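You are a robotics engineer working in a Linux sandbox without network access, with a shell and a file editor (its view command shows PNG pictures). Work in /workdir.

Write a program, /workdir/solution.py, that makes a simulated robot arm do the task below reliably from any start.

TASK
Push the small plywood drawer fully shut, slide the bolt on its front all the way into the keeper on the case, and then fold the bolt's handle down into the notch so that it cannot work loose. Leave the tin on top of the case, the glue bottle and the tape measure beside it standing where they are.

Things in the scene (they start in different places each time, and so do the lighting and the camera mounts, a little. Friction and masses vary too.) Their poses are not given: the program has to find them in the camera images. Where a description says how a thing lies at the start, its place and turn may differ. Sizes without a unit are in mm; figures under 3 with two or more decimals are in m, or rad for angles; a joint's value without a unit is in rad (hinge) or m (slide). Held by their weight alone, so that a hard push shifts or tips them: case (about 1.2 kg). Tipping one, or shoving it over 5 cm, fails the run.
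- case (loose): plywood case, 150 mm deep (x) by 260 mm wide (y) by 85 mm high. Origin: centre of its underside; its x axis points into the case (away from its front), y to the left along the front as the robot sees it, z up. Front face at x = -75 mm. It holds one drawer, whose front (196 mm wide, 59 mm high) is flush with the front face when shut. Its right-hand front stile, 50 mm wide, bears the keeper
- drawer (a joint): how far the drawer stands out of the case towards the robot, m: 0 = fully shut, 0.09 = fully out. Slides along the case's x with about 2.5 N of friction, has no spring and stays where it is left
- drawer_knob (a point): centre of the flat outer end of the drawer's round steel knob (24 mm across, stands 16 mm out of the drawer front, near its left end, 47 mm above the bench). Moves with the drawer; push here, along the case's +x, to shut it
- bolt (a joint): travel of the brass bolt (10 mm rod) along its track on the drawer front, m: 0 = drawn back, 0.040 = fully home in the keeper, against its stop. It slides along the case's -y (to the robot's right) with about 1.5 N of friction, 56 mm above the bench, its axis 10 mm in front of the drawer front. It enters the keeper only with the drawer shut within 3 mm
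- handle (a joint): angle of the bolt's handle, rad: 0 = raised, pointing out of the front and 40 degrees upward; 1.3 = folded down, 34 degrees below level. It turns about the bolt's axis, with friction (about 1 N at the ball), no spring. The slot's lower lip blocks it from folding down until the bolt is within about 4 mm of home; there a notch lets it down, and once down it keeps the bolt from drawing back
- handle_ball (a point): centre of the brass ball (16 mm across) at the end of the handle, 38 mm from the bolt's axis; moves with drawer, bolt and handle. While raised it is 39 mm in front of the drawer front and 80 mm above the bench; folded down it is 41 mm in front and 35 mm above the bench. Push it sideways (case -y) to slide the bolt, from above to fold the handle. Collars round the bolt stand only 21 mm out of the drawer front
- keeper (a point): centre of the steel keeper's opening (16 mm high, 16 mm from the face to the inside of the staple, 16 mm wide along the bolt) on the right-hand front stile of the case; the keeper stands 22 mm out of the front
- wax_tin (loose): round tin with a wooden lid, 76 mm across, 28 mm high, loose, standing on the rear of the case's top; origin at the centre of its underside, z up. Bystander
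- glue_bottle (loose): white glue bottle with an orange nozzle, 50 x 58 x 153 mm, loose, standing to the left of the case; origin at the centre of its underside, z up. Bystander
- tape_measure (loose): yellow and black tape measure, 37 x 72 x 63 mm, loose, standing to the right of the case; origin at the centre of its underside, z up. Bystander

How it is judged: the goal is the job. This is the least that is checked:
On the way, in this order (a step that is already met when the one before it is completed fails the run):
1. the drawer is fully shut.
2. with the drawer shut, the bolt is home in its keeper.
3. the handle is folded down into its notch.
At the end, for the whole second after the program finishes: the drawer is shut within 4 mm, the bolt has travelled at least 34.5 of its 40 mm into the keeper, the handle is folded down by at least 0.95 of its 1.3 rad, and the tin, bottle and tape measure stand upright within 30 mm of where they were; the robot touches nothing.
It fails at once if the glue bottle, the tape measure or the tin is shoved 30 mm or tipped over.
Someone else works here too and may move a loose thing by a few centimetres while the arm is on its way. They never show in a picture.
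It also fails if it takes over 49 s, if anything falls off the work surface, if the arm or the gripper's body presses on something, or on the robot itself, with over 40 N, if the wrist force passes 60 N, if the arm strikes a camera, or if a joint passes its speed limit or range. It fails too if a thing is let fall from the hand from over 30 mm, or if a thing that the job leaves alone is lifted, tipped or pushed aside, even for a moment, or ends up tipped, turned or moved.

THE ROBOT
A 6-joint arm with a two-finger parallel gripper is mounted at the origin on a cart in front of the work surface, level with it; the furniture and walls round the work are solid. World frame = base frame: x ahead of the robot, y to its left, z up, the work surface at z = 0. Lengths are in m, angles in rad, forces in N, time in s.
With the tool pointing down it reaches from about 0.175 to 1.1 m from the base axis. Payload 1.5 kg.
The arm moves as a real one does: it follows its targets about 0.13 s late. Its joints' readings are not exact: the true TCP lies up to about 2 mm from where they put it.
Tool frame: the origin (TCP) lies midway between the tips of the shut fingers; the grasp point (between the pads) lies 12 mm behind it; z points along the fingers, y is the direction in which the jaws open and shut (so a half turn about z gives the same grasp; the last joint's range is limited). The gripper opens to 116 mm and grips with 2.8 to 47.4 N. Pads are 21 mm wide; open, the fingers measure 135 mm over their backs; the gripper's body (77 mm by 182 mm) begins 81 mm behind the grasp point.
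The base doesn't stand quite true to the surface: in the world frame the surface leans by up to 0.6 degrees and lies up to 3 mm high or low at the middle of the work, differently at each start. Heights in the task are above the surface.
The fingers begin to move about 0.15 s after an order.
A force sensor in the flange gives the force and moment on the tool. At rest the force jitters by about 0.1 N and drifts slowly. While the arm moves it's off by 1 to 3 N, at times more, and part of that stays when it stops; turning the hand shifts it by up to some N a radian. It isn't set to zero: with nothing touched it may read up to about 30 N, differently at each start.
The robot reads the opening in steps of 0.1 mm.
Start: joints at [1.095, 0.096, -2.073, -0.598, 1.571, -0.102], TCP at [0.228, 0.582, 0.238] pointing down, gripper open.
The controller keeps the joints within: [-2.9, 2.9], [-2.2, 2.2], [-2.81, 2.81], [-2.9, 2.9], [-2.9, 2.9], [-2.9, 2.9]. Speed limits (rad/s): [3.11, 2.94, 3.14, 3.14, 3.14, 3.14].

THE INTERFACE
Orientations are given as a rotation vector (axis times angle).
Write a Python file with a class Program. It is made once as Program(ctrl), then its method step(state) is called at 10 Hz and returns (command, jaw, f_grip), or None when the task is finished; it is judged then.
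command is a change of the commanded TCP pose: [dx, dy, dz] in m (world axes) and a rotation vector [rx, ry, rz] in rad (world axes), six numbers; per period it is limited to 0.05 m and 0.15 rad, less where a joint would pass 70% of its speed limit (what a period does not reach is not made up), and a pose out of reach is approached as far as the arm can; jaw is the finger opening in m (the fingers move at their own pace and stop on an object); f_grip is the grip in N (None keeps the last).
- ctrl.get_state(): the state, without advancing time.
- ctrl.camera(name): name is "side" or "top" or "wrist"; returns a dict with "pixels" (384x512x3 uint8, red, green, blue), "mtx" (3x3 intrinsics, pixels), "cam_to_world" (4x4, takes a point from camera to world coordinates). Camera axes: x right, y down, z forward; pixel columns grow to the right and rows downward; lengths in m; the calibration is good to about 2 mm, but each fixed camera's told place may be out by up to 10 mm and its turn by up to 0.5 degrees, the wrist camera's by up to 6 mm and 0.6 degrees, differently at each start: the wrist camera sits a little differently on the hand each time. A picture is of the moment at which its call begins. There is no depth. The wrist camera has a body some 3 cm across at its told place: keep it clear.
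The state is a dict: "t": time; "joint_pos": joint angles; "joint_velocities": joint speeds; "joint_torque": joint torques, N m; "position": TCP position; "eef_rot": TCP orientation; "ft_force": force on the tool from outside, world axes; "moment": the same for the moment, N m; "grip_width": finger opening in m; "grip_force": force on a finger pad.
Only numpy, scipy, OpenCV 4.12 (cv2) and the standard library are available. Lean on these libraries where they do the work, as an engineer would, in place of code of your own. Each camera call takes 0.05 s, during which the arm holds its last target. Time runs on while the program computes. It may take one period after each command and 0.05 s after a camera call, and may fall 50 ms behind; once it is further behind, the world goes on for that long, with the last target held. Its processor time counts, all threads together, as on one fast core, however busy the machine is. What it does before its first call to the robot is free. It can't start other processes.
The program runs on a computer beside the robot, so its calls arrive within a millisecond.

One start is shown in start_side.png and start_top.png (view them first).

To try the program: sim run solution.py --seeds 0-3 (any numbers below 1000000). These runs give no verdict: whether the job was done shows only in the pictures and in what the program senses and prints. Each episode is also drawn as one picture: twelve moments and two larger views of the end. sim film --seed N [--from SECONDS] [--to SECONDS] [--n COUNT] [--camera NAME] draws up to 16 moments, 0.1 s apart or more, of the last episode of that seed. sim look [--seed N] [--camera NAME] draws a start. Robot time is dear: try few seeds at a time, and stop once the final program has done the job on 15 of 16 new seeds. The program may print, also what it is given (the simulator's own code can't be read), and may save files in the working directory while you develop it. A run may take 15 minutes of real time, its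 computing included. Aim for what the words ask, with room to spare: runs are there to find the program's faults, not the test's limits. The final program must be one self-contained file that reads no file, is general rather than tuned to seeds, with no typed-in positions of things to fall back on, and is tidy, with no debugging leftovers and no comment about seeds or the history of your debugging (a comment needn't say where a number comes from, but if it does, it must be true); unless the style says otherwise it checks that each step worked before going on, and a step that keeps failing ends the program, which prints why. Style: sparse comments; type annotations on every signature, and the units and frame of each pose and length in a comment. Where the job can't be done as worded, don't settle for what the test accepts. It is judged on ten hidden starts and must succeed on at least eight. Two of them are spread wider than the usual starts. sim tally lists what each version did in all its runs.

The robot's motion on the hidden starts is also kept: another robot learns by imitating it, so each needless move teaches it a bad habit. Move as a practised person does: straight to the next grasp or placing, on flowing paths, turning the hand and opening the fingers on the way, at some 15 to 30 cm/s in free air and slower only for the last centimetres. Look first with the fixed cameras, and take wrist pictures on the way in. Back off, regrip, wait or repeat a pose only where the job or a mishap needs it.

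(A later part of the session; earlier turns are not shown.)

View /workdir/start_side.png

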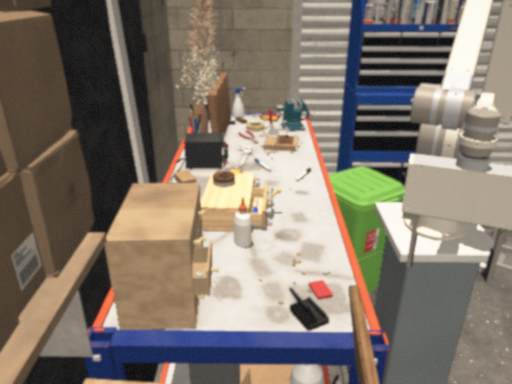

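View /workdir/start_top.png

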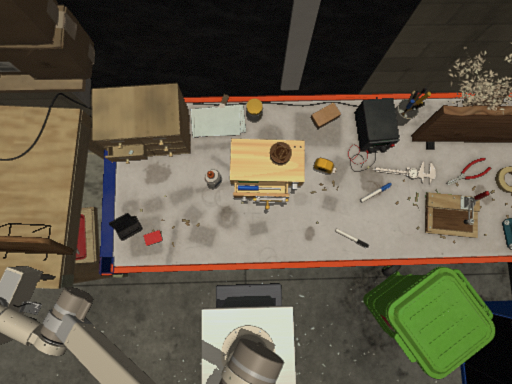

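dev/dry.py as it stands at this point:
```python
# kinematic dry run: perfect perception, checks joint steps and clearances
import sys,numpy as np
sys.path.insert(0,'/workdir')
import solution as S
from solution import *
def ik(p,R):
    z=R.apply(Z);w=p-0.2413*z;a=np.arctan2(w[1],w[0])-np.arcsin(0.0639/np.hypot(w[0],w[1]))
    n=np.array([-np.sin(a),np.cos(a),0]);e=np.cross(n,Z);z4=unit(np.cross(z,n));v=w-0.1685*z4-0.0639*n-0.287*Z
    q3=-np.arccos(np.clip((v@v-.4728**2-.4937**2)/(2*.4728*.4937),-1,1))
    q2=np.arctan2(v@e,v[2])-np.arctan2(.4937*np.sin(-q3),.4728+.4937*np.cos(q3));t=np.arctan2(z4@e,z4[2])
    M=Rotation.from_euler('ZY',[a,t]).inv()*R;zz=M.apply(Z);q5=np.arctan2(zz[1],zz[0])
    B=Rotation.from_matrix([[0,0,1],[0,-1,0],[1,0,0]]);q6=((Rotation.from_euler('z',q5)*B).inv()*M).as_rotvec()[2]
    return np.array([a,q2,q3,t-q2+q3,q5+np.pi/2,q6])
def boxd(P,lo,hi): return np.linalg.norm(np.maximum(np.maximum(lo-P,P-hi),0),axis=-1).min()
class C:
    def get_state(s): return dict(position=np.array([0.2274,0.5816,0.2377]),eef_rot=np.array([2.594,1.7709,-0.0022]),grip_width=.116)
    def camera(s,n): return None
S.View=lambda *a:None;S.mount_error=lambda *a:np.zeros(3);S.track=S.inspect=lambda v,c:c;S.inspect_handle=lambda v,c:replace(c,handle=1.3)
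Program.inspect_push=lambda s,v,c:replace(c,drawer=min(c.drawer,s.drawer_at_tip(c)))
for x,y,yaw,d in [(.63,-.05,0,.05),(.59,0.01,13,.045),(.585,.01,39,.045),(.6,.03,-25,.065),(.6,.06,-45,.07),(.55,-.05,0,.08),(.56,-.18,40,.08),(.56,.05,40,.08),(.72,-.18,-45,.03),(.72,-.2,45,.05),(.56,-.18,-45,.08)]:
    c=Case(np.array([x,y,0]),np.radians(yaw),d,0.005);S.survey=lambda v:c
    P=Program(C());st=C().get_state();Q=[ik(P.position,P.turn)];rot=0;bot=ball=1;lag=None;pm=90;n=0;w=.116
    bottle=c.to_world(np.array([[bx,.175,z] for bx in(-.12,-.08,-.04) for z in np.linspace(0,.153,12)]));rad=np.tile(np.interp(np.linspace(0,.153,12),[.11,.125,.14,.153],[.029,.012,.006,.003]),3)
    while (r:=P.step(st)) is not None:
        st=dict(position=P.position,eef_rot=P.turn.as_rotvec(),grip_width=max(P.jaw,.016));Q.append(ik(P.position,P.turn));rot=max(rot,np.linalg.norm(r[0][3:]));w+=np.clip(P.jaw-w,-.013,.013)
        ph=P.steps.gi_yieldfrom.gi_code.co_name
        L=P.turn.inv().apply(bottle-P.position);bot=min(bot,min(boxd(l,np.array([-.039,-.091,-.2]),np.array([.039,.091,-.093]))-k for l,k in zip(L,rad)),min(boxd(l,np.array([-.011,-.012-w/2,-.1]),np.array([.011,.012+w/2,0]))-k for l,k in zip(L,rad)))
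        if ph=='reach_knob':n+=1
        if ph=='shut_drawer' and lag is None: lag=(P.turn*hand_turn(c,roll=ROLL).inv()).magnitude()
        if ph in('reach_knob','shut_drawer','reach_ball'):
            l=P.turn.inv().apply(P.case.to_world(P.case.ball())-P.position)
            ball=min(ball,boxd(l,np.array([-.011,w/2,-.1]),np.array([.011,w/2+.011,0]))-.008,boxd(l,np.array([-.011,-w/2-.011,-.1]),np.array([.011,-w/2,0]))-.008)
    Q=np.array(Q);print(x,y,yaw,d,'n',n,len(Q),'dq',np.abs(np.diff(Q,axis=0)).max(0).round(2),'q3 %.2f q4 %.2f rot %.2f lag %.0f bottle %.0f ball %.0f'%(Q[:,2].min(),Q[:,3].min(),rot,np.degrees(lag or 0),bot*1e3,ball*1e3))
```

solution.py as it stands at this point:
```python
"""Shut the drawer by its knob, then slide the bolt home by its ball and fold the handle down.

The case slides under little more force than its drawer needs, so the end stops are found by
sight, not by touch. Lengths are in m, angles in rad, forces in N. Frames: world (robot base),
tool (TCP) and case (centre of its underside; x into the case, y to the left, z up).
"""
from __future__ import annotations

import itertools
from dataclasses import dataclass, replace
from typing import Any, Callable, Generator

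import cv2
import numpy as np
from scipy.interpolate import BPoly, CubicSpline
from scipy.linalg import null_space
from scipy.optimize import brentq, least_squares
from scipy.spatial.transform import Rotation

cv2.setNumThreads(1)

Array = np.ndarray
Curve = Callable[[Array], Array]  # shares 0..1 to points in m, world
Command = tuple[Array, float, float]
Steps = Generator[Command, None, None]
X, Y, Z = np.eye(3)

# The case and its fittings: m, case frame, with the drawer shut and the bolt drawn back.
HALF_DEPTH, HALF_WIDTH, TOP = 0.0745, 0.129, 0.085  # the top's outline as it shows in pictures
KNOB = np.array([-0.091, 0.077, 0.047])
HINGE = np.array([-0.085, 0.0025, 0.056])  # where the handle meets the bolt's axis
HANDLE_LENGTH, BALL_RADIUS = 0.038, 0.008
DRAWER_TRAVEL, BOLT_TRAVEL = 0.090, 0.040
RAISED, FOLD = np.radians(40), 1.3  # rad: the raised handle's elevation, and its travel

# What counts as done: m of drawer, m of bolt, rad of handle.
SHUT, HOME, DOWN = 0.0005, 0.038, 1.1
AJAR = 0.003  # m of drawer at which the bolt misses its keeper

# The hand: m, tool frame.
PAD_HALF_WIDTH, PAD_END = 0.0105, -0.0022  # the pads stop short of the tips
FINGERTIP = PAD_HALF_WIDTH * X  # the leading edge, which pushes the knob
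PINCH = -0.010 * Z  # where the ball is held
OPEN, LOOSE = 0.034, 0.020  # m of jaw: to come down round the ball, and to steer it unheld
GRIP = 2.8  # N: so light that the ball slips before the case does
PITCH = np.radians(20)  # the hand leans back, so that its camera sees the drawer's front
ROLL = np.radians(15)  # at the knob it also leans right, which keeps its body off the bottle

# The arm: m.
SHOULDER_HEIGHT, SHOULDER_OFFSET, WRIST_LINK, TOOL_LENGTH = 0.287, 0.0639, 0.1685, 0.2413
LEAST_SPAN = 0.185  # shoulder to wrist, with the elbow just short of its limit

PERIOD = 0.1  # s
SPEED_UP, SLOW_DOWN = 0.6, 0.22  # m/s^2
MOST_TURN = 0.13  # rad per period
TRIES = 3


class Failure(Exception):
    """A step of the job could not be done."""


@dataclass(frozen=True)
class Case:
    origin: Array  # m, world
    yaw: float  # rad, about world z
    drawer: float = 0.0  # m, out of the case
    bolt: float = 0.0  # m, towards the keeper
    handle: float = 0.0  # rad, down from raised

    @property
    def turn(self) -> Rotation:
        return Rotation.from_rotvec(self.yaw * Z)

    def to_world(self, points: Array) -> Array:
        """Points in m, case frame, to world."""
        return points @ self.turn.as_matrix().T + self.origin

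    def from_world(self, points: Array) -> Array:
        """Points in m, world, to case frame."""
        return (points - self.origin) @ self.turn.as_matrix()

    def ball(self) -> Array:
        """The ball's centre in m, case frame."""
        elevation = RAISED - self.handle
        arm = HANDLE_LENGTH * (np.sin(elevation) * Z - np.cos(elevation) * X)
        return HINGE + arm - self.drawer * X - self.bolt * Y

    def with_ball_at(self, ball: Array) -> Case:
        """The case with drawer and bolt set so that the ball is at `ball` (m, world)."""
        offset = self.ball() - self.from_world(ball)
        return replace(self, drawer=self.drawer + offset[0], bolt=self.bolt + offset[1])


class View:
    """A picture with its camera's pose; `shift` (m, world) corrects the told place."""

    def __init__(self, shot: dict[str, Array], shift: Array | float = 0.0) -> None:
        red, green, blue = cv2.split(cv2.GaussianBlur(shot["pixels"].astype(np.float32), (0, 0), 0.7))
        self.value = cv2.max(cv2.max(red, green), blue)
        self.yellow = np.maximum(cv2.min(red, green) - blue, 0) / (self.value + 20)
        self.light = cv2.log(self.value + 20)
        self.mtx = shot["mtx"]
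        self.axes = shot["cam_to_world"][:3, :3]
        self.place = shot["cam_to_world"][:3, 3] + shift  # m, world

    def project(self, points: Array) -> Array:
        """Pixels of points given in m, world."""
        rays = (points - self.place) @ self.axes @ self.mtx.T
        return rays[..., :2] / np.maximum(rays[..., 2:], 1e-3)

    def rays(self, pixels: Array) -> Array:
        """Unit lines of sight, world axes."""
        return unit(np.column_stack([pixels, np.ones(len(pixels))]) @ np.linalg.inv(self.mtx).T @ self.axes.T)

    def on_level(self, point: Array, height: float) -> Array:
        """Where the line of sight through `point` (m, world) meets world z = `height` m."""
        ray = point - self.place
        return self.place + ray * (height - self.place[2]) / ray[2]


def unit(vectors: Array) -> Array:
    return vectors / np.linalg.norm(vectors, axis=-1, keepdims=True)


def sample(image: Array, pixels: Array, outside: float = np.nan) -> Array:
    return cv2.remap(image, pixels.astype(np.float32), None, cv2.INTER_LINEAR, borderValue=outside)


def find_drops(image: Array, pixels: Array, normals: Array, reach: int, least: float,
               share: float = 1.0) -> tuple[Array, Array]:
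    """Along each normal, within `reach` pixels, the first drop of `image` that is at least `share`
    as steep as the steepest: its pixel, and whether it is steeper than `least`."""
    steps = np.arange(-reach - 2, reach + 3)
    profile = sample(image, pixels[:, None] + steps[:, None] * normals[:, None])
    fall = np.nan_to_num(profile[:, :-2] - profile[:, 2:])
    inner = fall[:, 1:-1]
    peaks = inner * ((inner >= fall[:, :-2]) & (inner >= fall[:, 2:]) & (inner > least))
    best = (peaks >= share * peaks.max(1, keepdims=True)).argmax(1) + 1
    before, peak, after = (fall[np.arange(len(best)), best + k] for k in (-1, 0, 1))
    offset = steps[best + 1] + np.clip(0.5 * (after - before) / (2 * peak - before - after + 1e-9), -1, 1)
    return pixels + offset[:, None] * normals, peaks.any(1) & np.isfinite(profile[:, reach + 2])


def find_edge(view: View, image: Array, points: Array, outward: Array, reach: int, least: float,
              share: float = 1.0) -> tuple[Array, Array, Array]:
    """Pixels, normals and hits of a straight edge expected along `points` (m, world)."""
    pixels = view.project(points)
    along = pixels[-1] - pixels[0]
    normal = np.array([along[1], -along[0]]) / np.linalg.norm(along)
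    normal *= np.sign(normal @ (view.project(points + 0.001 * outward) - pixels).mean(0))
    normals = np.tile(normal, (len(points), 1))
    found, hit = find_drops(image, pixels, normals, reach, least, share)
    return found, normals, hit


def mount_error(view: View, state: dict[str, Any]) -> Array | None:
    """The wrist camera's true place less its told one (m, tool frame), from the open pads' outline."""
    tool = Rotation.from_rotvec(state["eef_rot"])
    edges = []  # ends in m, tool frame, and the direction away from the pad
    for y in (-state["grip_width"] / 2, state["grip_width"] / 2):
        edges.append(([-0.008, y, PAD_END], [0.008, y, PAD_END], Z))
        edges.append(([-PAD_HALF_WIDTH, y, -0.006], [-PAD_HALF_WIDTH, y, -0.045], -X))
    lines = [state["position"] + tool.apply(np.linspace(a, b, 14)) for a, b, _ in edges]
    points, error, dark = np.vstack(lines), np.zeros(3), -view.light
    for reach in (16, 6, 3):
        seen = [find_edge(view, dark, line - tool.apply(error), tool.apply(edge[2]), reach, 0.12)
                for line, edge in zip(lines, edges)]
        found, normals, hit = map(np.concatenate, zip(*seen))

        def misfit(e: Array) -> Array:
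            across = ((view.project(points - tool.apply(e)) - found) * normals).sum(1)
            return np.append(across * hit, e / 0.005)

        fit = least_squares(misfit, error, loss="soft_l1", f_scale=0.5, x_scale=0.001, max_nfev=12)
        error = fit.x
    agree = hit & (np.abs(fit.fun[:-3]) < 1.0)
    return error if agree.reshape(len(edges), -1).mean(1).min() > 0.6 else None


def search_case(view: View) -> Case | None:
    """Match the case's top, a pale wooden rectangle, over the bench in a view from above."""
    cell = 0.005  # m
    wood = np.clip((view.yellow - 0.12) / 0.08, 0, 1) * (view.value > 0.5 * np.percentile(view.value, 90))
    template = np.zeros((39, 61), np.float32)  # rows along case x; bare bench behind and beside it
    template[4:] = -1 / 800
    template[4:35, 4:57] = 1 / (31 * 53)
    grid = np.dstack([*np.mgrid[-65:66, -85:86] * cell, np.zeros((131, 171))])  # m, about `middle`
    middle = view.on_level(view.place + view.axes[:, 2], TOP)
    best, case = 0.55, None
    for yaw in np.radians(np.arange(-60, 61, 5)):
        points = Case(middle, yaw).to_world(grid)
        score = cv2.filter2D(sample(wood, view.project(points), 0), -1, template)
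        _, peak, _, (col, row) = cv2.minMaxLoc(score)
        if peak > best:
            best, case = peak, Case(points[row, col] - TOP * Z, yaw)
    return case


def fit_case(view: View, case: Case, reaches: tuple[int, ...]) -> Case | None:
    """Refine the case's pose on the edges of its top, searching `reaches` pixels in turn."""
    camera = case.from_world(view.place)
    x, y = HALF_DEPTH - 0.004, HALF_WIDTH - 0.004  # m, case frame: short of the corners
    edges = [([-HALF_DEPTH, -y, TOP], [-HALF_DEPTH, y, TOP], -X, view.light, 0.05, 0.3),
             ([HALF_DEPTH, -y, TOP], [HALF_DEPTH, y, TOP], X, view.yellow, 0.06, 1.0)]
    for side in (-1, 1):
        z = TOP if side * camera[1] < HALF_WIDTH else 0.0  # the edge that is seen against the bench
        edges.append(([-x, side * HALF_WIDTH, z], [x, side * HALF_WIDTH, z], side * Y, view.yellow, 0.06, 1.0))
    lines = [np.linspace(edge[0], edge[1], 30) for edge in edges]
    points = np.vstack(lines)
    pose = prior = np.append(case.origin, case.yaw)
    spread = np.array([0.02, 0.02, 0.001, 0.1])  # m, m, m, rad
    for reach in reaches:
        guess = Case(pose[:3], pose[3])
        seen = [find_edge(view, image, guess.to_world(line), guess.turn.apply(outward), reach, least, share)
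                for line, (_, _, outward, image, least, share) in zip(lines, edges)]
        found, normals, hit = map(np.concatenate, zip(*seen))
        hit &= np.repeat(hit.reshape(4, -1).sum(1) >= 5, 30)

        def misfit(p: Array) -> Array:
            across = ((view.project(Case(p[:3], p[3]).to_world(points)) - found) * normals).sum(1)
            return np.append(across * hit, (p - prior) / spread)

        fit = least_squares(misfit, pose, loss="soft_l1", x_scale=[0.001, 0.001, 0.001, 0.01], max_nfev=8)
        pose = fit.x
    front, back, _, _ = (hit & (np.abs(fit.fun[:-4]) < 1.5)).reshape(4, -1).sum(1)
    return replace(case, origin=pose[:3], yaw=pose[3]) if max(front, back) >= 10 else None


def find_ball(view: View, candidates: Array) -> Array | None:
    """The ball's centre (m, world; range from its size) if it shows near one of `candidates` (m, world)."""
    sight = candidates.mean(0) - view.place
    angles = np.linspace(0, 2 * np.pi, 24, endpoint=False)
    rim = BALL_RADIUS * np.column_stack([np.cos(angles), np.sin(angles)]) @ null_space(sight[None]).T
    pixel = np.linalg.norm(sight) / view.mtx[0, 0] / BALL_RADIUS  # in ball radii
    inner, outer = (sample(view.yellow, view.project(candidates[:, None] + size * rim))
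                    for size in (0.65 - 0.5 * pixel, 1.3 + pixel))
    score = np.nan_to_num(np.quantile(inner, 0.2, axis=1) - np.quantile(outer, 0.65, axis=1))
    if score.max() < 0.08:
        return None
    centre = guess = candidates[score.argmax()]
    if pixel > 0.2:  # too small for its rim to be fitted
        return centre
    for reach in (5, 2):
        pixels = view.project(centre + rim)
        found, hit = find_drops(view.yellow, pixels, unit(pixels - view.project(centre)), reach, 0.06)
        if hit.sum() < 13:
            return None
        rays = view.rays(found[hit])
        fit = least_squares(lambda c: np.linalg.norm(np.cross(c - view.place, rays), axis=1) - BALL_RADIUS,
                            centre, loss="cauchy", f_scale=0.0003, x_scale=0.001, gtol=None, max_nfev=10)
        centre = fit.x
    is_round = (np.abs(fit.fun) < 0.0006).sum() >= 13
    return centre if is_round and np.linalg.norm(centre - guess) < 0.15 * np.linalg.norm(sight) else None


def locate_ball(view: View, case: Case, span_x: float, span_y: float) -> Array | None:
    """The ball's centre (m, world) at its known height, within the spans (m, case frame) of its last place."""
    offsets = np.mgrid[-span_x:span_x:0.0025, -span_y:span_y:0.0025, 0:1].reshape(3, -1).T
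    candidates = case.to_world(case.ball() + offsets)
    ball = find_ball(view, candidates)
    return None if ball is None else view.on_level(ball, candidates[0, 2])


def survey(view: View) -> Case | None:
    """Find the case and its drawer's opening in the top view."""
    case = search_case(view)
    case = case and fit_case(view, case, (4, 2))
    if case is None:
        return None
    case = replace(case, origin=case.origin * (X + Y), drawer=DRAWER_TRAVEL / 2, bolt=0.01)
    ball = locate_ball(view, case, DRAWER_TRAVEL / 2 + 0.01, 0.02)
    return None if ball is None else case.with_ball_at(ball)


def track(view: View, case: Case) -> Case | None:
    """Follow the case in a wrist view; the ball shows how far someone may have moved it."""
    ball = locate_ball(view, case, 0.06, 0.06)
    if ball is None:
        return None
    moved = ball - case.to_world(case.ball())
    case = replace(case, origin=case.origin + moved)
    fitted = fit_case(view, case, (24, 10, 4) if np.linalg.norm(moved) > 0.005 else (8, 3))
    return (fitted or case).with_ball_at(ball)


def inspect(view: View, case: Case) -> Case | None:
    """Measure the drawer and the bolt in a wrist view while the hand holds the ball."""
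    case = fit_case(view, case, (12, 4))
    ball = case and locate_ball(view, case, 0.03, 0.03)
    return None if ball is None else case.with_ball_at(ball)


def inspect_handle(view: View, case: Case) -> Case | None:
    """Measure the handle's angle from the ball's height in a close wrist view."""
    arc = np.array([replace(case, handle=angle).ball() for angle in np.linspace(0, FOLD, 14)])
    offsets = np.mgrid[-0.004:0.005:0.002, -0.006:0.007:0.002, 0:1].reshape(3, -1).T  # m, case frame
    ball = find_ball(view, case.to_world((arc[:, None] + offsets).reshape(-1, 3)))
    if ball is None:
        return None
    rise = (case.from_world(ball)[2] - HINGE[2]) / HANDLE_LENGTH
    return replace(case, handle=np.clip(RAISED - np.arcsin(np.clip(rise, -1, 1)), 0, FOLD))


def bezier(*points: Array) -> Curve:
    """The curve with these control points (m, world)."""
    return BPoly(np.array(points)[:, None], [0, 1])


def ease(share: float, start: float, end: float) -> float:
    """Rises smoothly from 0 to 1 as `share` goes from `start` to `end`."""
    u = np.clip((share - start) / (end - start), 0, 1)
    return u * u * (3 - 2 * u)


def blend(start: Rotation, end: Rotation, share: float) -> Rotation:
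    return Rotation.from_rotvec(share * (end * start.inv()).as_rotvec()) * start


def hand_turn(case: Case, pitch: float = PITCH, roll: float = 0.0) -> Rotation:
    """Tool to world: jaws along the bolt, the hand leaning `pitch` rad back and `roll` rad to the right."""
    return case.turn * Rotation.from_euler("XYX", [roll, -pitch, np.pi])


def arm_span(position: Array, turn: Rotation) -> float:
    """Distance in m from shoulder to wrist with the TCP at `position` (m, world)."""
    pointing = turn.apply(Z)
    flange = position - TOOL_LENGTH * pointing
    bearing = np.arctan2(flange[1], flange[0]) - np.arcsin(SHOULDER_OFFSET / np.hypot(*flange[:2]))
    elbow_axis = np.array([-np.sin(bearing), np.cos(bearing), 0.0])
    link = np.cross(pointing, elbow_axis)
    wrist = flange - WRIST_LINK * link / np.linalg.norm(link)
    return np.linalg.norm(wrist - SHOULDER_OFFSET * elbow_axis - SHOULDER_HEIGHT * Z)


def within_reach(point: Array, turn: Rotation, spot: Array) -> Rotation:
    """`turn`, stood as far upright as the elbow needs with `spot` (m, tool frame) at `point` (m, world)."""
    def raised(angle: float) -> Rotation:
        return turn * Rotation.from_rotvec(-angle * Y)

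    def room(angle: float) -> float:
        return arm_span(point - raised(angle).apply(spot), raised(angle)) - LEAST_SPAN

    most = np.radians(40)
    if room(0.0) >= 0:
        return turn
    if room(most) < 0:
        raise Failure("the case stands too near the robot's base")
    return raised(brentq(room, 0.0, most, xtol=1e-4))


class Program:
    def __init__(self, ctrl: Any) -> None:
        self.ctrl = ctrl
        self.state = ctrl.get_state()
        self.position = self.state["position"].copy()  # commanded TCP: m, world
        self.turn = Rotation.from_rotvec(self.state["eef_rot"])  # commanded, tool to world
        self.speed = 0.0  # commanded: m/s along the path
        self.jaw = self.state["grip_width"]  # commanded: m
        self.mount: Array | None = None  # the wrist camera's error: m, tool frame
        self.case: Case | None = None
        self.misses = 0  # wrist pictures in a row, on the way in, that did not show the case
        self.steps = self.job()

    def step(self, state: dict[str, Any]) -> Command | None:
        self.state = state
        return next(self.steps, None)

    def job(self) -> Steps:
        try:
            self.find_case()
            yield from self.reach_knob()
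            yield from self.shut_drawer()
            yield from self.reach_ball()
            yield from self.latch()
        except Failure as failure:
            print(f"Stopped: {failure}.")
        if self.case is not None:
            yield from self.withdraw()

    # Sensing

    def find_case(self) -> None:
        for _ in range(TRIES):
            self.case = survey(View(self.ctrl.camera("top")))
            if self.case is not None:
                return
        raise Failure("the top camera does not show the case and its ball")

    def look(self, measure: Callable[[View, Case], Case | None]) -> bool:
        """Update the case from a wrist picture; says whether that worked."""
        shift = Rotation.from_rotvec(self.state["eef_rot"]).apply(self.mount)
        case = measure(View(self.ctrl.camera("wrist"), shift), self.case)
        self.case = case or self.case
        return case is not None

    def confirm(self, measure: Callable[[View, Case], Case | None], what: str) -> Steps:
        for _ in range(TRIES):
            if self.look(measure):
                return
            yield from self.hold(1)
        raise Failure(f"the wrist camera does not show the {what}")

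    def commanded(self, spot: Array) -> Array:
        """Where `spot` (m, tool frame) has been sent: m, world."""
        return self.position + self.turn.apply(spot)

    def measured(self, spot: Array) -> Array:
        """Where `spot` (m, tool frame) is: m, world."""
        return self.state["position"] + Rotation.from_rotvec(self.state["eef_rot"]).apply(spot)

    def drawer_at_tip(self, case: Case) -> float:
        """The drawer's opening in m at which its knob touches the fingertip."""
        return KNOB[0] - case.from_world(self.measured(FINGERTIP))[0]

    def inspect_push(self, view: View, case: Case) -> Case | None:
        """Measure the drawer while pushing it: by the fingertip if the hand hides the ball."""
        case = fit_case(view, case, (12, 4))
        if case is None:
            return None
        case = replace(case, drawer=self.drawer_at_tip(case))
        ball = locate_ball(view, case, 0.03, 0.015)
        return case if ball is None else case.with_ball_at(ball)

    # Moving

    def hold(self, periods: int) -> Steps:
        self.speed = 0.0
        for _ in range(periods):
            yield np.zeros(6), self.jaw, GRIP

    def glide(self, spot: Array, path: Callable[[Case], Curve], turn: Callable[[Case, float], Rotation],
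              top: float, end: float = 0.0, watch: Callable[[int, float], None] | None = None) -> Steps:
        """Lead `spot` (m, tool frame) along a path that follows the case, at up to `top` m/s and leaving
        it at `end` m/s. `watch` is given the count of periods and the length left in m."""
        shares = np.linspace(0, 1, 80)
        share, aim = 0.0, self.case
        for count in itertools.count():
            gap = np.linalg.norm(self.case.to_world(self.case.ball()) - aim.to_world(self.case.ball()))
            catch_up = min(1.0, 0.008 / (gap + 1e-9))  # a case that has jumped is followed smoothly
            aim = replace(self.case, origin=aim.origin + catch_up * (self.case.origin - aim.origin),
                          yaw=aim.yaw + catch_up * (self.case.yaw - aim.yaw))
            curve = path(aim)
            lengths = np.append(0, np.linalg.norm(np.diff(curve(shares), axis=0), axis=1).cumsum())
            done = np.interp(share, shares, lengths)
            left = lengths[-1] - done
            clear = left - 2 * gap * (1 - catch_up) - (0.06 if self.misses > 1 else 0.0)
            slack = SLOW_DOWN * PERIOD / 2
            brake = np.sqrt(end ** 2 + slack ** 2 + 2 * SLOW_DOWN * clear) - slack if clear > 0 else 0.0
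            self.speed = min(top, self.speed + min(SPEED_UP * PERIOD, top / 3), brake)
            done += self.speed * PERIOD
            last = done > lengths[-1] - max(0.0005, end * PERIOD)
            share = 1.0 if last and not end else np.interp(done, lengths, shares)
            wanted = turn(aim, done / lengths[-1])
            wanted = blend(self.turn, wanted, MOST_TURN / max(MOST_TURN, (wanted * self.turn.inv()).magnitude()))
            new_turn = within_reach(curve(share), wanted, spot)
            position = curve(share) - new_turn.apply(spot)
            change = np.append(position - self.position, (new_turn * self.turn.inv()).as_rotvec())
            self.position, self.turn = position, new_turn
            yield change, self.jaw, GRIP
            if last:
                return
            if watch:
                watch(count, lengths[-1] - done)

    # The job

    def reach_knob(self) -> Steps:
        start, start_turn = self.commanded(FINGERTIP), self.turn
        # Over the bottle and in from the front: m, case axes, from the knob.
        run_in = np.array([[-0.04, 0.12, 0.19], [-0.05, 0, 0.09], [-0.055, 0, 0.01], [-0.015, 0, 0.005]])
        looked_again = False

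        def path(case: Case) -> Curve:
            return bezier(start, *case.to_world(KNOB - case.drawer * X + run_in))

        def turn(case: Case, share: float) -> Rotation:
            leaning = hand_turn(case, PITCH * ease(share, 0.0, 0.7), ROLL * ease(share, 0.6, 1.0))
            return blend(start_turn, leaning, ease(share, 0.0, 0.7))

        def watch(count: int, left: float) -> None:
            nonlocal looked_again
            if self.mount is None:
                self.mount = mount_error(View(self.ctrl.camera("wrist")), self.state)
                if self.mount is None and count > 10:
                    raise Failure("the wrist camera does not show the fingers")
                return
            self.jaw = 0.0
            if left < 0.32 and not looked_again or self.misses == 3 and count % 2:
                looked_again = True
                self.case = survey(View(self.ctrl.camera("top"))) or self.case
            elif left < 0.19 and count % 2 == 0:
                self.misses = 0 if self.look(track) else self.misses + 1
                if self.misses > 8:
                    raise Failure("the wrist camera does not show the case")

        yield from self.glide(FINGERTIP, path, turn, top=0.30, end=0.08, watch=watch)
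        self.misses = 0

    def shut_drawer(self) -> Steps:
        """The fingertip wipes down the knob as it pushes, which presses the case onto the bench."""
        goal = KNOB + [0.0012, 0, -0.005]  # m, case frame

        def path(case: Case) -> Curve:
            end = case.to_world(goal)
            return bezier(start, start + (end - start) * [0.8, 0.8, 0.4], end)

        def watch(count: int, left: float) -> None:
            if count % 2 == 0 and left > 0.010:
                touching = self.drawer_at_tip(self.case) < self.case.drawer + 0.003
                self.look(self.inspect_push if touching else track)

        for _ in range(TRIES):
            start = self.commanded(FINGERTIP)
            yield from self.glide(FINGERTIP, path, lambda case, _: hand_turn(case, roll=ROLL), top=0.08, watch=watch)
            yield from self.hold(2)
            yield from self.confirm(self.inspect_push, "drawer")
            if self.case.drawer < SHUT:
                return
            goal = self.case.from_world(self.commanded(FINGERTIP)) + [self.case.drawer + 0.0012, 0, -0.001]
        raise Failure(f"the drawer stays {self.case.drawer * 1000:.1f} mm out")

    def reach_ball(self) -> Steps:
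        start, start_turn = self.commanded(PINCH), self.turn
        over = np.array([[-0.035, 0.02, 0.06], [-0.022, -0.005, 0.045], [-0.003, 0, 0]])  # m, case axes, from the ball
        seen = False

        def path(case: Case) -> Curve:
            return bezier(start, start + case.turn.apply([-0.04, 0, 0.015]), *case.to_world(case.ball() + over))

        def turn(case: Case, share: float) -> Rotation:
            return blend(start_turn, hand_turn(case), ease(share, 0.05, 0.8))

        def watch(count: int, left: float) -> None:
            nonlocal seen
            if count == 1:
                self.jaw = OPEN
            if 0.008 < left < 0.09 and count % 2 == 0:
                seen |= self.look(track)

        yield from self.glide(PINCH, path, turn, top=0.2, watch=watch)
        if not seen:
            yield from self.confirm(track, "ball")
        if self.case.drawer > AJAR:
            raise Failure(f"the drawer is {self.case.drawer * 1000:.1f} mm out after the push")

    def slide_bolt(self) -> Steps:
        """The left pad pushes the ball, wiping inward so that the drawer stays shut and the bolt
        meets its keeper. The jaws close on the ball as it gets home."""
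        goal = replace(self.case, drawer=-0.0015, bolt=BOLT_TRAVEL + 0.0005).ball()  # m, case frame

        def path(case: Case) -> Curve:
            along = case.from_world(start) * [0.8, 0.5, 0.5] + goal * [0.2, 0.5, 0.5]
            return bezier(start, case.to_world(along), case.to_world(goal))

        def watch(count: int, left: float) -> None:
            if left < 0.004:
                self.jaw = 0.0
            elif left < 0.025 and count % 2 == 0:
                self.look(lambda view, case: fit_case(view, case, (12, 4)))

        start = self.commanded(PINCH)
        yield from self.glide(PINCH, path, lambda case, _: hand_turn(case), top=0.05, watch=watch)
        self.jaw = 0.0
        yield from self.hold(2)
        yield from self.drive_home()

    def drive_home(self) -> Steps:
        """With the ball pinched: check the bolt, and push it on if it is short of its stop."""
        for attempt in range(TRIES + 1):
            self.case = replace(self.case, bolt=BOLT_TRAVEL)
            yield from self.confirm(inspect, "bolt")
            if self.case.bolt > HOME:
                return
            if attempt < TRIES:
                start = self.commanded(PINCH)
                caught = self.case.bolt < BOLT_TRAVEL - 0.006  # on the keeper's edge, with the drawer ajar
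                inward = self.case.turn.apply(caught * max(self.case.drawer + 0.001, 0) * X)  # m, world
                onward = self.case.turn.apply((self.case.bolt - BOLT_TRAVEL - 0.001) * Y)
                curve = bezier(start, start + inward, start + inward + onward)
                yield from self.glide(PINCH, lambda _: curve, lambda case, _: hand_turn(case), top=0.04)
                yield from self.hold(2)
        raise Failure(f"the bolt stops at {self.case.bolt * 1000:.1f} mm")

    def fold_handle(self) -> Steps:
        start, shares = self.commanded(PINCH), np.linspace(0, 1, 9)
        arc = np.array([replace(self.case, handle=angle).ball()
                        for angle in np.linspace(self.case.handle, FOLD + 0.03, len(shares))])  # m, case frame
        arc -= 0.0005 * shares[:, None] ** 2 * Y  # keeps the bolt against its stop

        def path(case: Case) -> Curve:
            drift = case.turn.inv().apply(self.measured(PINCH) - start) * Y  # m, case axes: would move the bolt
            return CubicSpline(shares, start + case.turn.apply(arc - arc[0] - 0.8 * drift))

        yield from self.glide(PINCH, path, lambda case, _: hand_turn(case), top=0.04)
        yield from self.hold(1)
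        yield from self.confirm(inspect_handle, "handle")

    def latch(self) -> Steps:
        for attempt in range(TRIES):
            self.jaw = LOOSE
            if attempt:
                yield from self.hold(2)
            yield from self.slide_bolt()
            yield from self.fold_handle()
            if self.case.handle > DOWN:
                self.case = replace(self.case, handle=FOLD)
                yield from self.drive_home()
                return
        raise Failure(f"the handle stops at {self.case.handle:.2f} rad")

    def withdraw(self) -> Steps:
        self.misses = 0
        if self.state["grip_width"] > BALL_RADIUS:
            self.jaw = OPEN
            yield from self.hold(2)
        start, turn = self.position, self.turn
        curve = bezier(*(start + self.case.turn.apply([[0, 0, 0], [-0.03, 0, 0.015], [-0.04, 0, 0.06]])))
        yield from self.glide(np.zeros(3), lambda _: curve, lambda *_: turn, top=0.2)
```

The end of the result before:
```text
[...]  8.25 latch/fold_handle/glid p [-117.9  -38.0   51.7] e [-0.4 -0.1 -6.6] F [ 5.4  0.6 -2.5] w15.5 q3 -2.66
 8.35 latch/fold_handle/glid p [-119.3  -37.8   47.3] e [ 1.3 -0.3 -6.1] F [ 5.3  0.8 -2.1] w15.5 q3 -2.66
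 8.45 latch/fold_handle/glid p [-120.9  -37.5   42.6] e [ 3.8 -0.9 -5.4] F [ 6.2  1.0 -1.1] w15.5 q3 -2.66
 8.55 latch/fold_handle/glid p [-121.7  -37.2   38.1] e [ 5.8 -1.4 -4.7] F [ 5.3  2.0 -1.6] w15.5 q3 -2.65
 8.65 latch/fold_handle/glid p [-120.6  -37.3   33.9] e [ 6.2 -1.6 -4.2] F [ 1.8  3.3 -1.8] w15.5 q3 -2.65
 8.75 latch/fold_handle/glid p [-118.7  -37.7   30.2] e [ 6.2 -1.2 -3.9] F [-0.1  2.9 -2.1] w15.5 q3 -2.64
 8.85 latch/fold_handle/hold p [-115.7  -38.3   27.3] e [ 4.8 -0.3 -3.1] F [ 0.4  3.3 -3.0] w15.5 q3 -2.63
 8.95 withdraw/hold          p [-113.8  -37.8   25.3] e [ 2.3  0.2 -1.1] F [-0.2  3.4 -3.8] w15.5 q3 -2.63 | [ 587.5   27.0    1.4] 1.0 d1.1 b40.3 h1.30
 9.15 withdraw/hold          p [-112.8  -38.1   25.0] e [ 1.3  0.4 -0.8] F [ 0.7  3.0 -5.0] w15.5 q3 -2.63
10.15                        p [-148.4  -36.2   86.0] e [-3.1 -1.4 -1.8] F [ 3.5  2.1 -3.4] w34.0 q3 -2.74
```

```bash
cd /workdir; python3 - <<'E'
s=open('solution.py').read()
def rep(a,b):
    global s
    assert s.count(a)==1,a
    s=s.replace(a,b)
rep("[-0.055, 0, 0.01], [-0.015, 0, 0.005]])","[-0.055, 0, 0.004], [-0.015, 0, 0.002]])")
rep("goal = KNOB + [0.0012, 0, -0.005]","goal = KNOB + [0.002, 0, -0.006]")
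rep("""SHUT, HOME, DOWN = 0.0005, 0.038, 1.1
AJAR = 0.003  # m of drawer at which the bolt misses its keeper
""","""SHUT, HOME, DOWN = 0.0018, 0.038, 1.1
AJAR = 0.003  # m of drawer at which the bolt misses its keeper
""")
rep("[self.case.drawer + 0.0012, 0, -0.001]","[self.case.drawer + 0.001, 0, -0.001]")
rep("[-0.003, 0, 0]])  # m, case axes, from the ball","[0, 0, 0]]) - WIPE / 3  # m, case axes, from the ball")
rep("PITCH = np.radians(20)","WIPE = np.array([0.005, 0, -0.006])  # m, case axes: the pad's travel over the ball in the slide\nPITCH = np.radians(20)")
rep("PINCH = -0.010 * Z","PINCH = -0.009 * Z")
a=s.index("    def slide_bolt");b=s.index("    def withdraw")
s=s[:a]+'''    def slide_bolt(self) -> Steps:
        """The left pad pushes the ball, wiping in and down to keep the drawer shut and the case
        seated. The jaws close on the ball as it gets home."""
        start = self.commanded(PINCH)
        goal = replace(self.case, drawer=0.0, bolt=BOLT_TRAVEL + 0.0005).ball() + WIPE / 2  # m, case frame

        def path(case: Case) -> Curve:
            return bezier(start, np.append(case.to_world(goal)[:2], start[2] + WIPE[2]))

        def watch(count: int, left: float) -> None:
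            if left < 0.004:
                self.jaw = 0.0
            elif left < 0.025 and count % 2 == 0:
                self.look(lambda view, case: fit_case(view, case, (12, 4)))

        self.jaw = LOOSE
        yield from self.glide(PINCH, path, level_hand, top=0.05, watch=watch)
        self.jaw = 0.0
        yield from self.hold(2)
        yield from self.drive_home()

    def drive_home(self) -> Steps:
        """With the ball pinched: check bolt and drawer, and push them on if they are short of their stops."""
        for attempt in itertools.count():
            self.case = replace(self.case, bolt=BOLT_TRAVEL)
            yield from self.confirm(inspect, "bolt")
            drawer, bolt = self.case.drawer, self.case.bolt
            if bolt > HOME and drawer < SHUT:
                return
            if attempt == TRIES:
                raise Failure(f"the bolt stops at {bolt * 1000:.1f} mm, the drawer at {drawer * 1000:.1f} mm")
            push = np.array([max(drawer + 0.0005, 0), min(bolt - BOLT_TRAVEL - 0.001, 0), -0.0015])  # m, case axes
            curve = bezier(*(self.commanded(PINCH) + self.case.turn.apply([0 * push, push * (X + Z / 2), push])))
            yield from self.glide(PINCH, lambda _: curve, level_hand, top=0.04)
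            yield from self.hold(2)

    def fold_handle(self) -> Steps:
        start, shares = self.commanded(PINCH), np.linspace(0, 1, 9)
        arc = np.array([replace(self.case, handle=angle).ball()
                        for angle in np.linspace(self.case.handle, FOLD + 0.02, len(shares))])  # m, case frame
        arc += np.outer(shares ** 3, [0.002, -0.001, 0])  # ends with drawer and bolt against their stops

        def path(case: Case) -> Curve:
            drift = case.turn.inv().apply(self.measured(PINCH) - start) * Y  # m, case axes: would move the bolt
            return CubicSpline(shares, start + case.turn.apply(arc - arc[0] - 0.5 * drift))

        yield from self.glide(PINCH, path, level_hand, top=0.04)
        yield from self.hold(1)
        yield from self.confirm(inspect_handle, "handle")

    def regrip(self) -> Steps:
        self.jaw = OPEN
        yield from self.hold(2)
        curve = bezier(self.commanded(PINCH), self.case.to_world(self.case.ball() - WIPE / 3))
        yield from self.glide(PINCH, lambda _: curve, level_hand, top=0.08)

    def latch(self) -> Steps:
        for attempt in range(TRIES):
            if attempt:
                yield from self.regrip()
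            yield from self.slide_bolt()
            yield from self.fold_handle()
            if self.case.handle > DOWN:
                self.case = replace(self.case, handle=FOLD)
                yield from self.drive_home()
                return
        raise Failure(f"the handle stops at {self.case.handle:.2f} rad")

'''+s[b:]
rep("def arm_span(",'''def level_hand(case: Case, share: float) -> Rotation:
    """Tool to world all along a path on which the hand has the ball."""
    return hand_turn(case)


def arm_span(''')
open('solution.py','w').write(s)
E
sed -i "s/^for x,y,yaw,d in \[/&(.585,.028,1,.05),/; s/'dq',/'at',np.abs(np.diff(Q,axis=0)).max(1).argmax(),'dq',/" dev/dry.py; python3 dev/dry.py
```

```text
Traceback (most recent call last):
  File "/workdir/dev/dry.py", line 24, in <module>
    while (r:=P.step(st)) is not None:
              ~~~~~~^^^^
  File "/workdir/solution.py", line 373, in step
    return next(self.steps, None)
  File "/workdir/solution.py", line 381, in job
    yield from self.latch()
  File "/workdir/solution.py", line 613, in latch
    yield from self.slide_bolt()
  File "/workdir/solution.py", line 569, in slide_bolt
    yield from self.glide(PINCH, path, level_hand, top=0.05, watch=watch)
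  File "/workdir/solution.py", line 470, in glide
    watch(count, lengths[-1] - done)
    ~~~~~^^^^^^^^^^^^^^^^^^^^^^^^^^^
  File "/workdir/solution.py", line 566, in watch
    self.look(lambda view, case: fit_case(view, case, (12, 4)))
    ~~~~~~~~~^^^^^^^^^^^^^^^^^^^^^^^^^^^^^^^^^^^^^^^^^^^^^^^^^^
  File "/workdir/solution.py", line 399, in look
    case = measure(View(self.ctrl.camera("wrist"), shift), self.case)
  File "/workdir/solution.py", line 566, in <lambda>
    self.look(lambda view, case: fit_case(view, case, (12, 4)))
                                 ~~~~~~~~^^^^^^^^^^^^^^^^^^^^^
  File "/workdir/solution.py", line 203, in fit_case
    camera = case.from_world(view.place)
                             ^^^^^^^^^^
AttributeError: 'NoneType' object has no attribute 'place'
```

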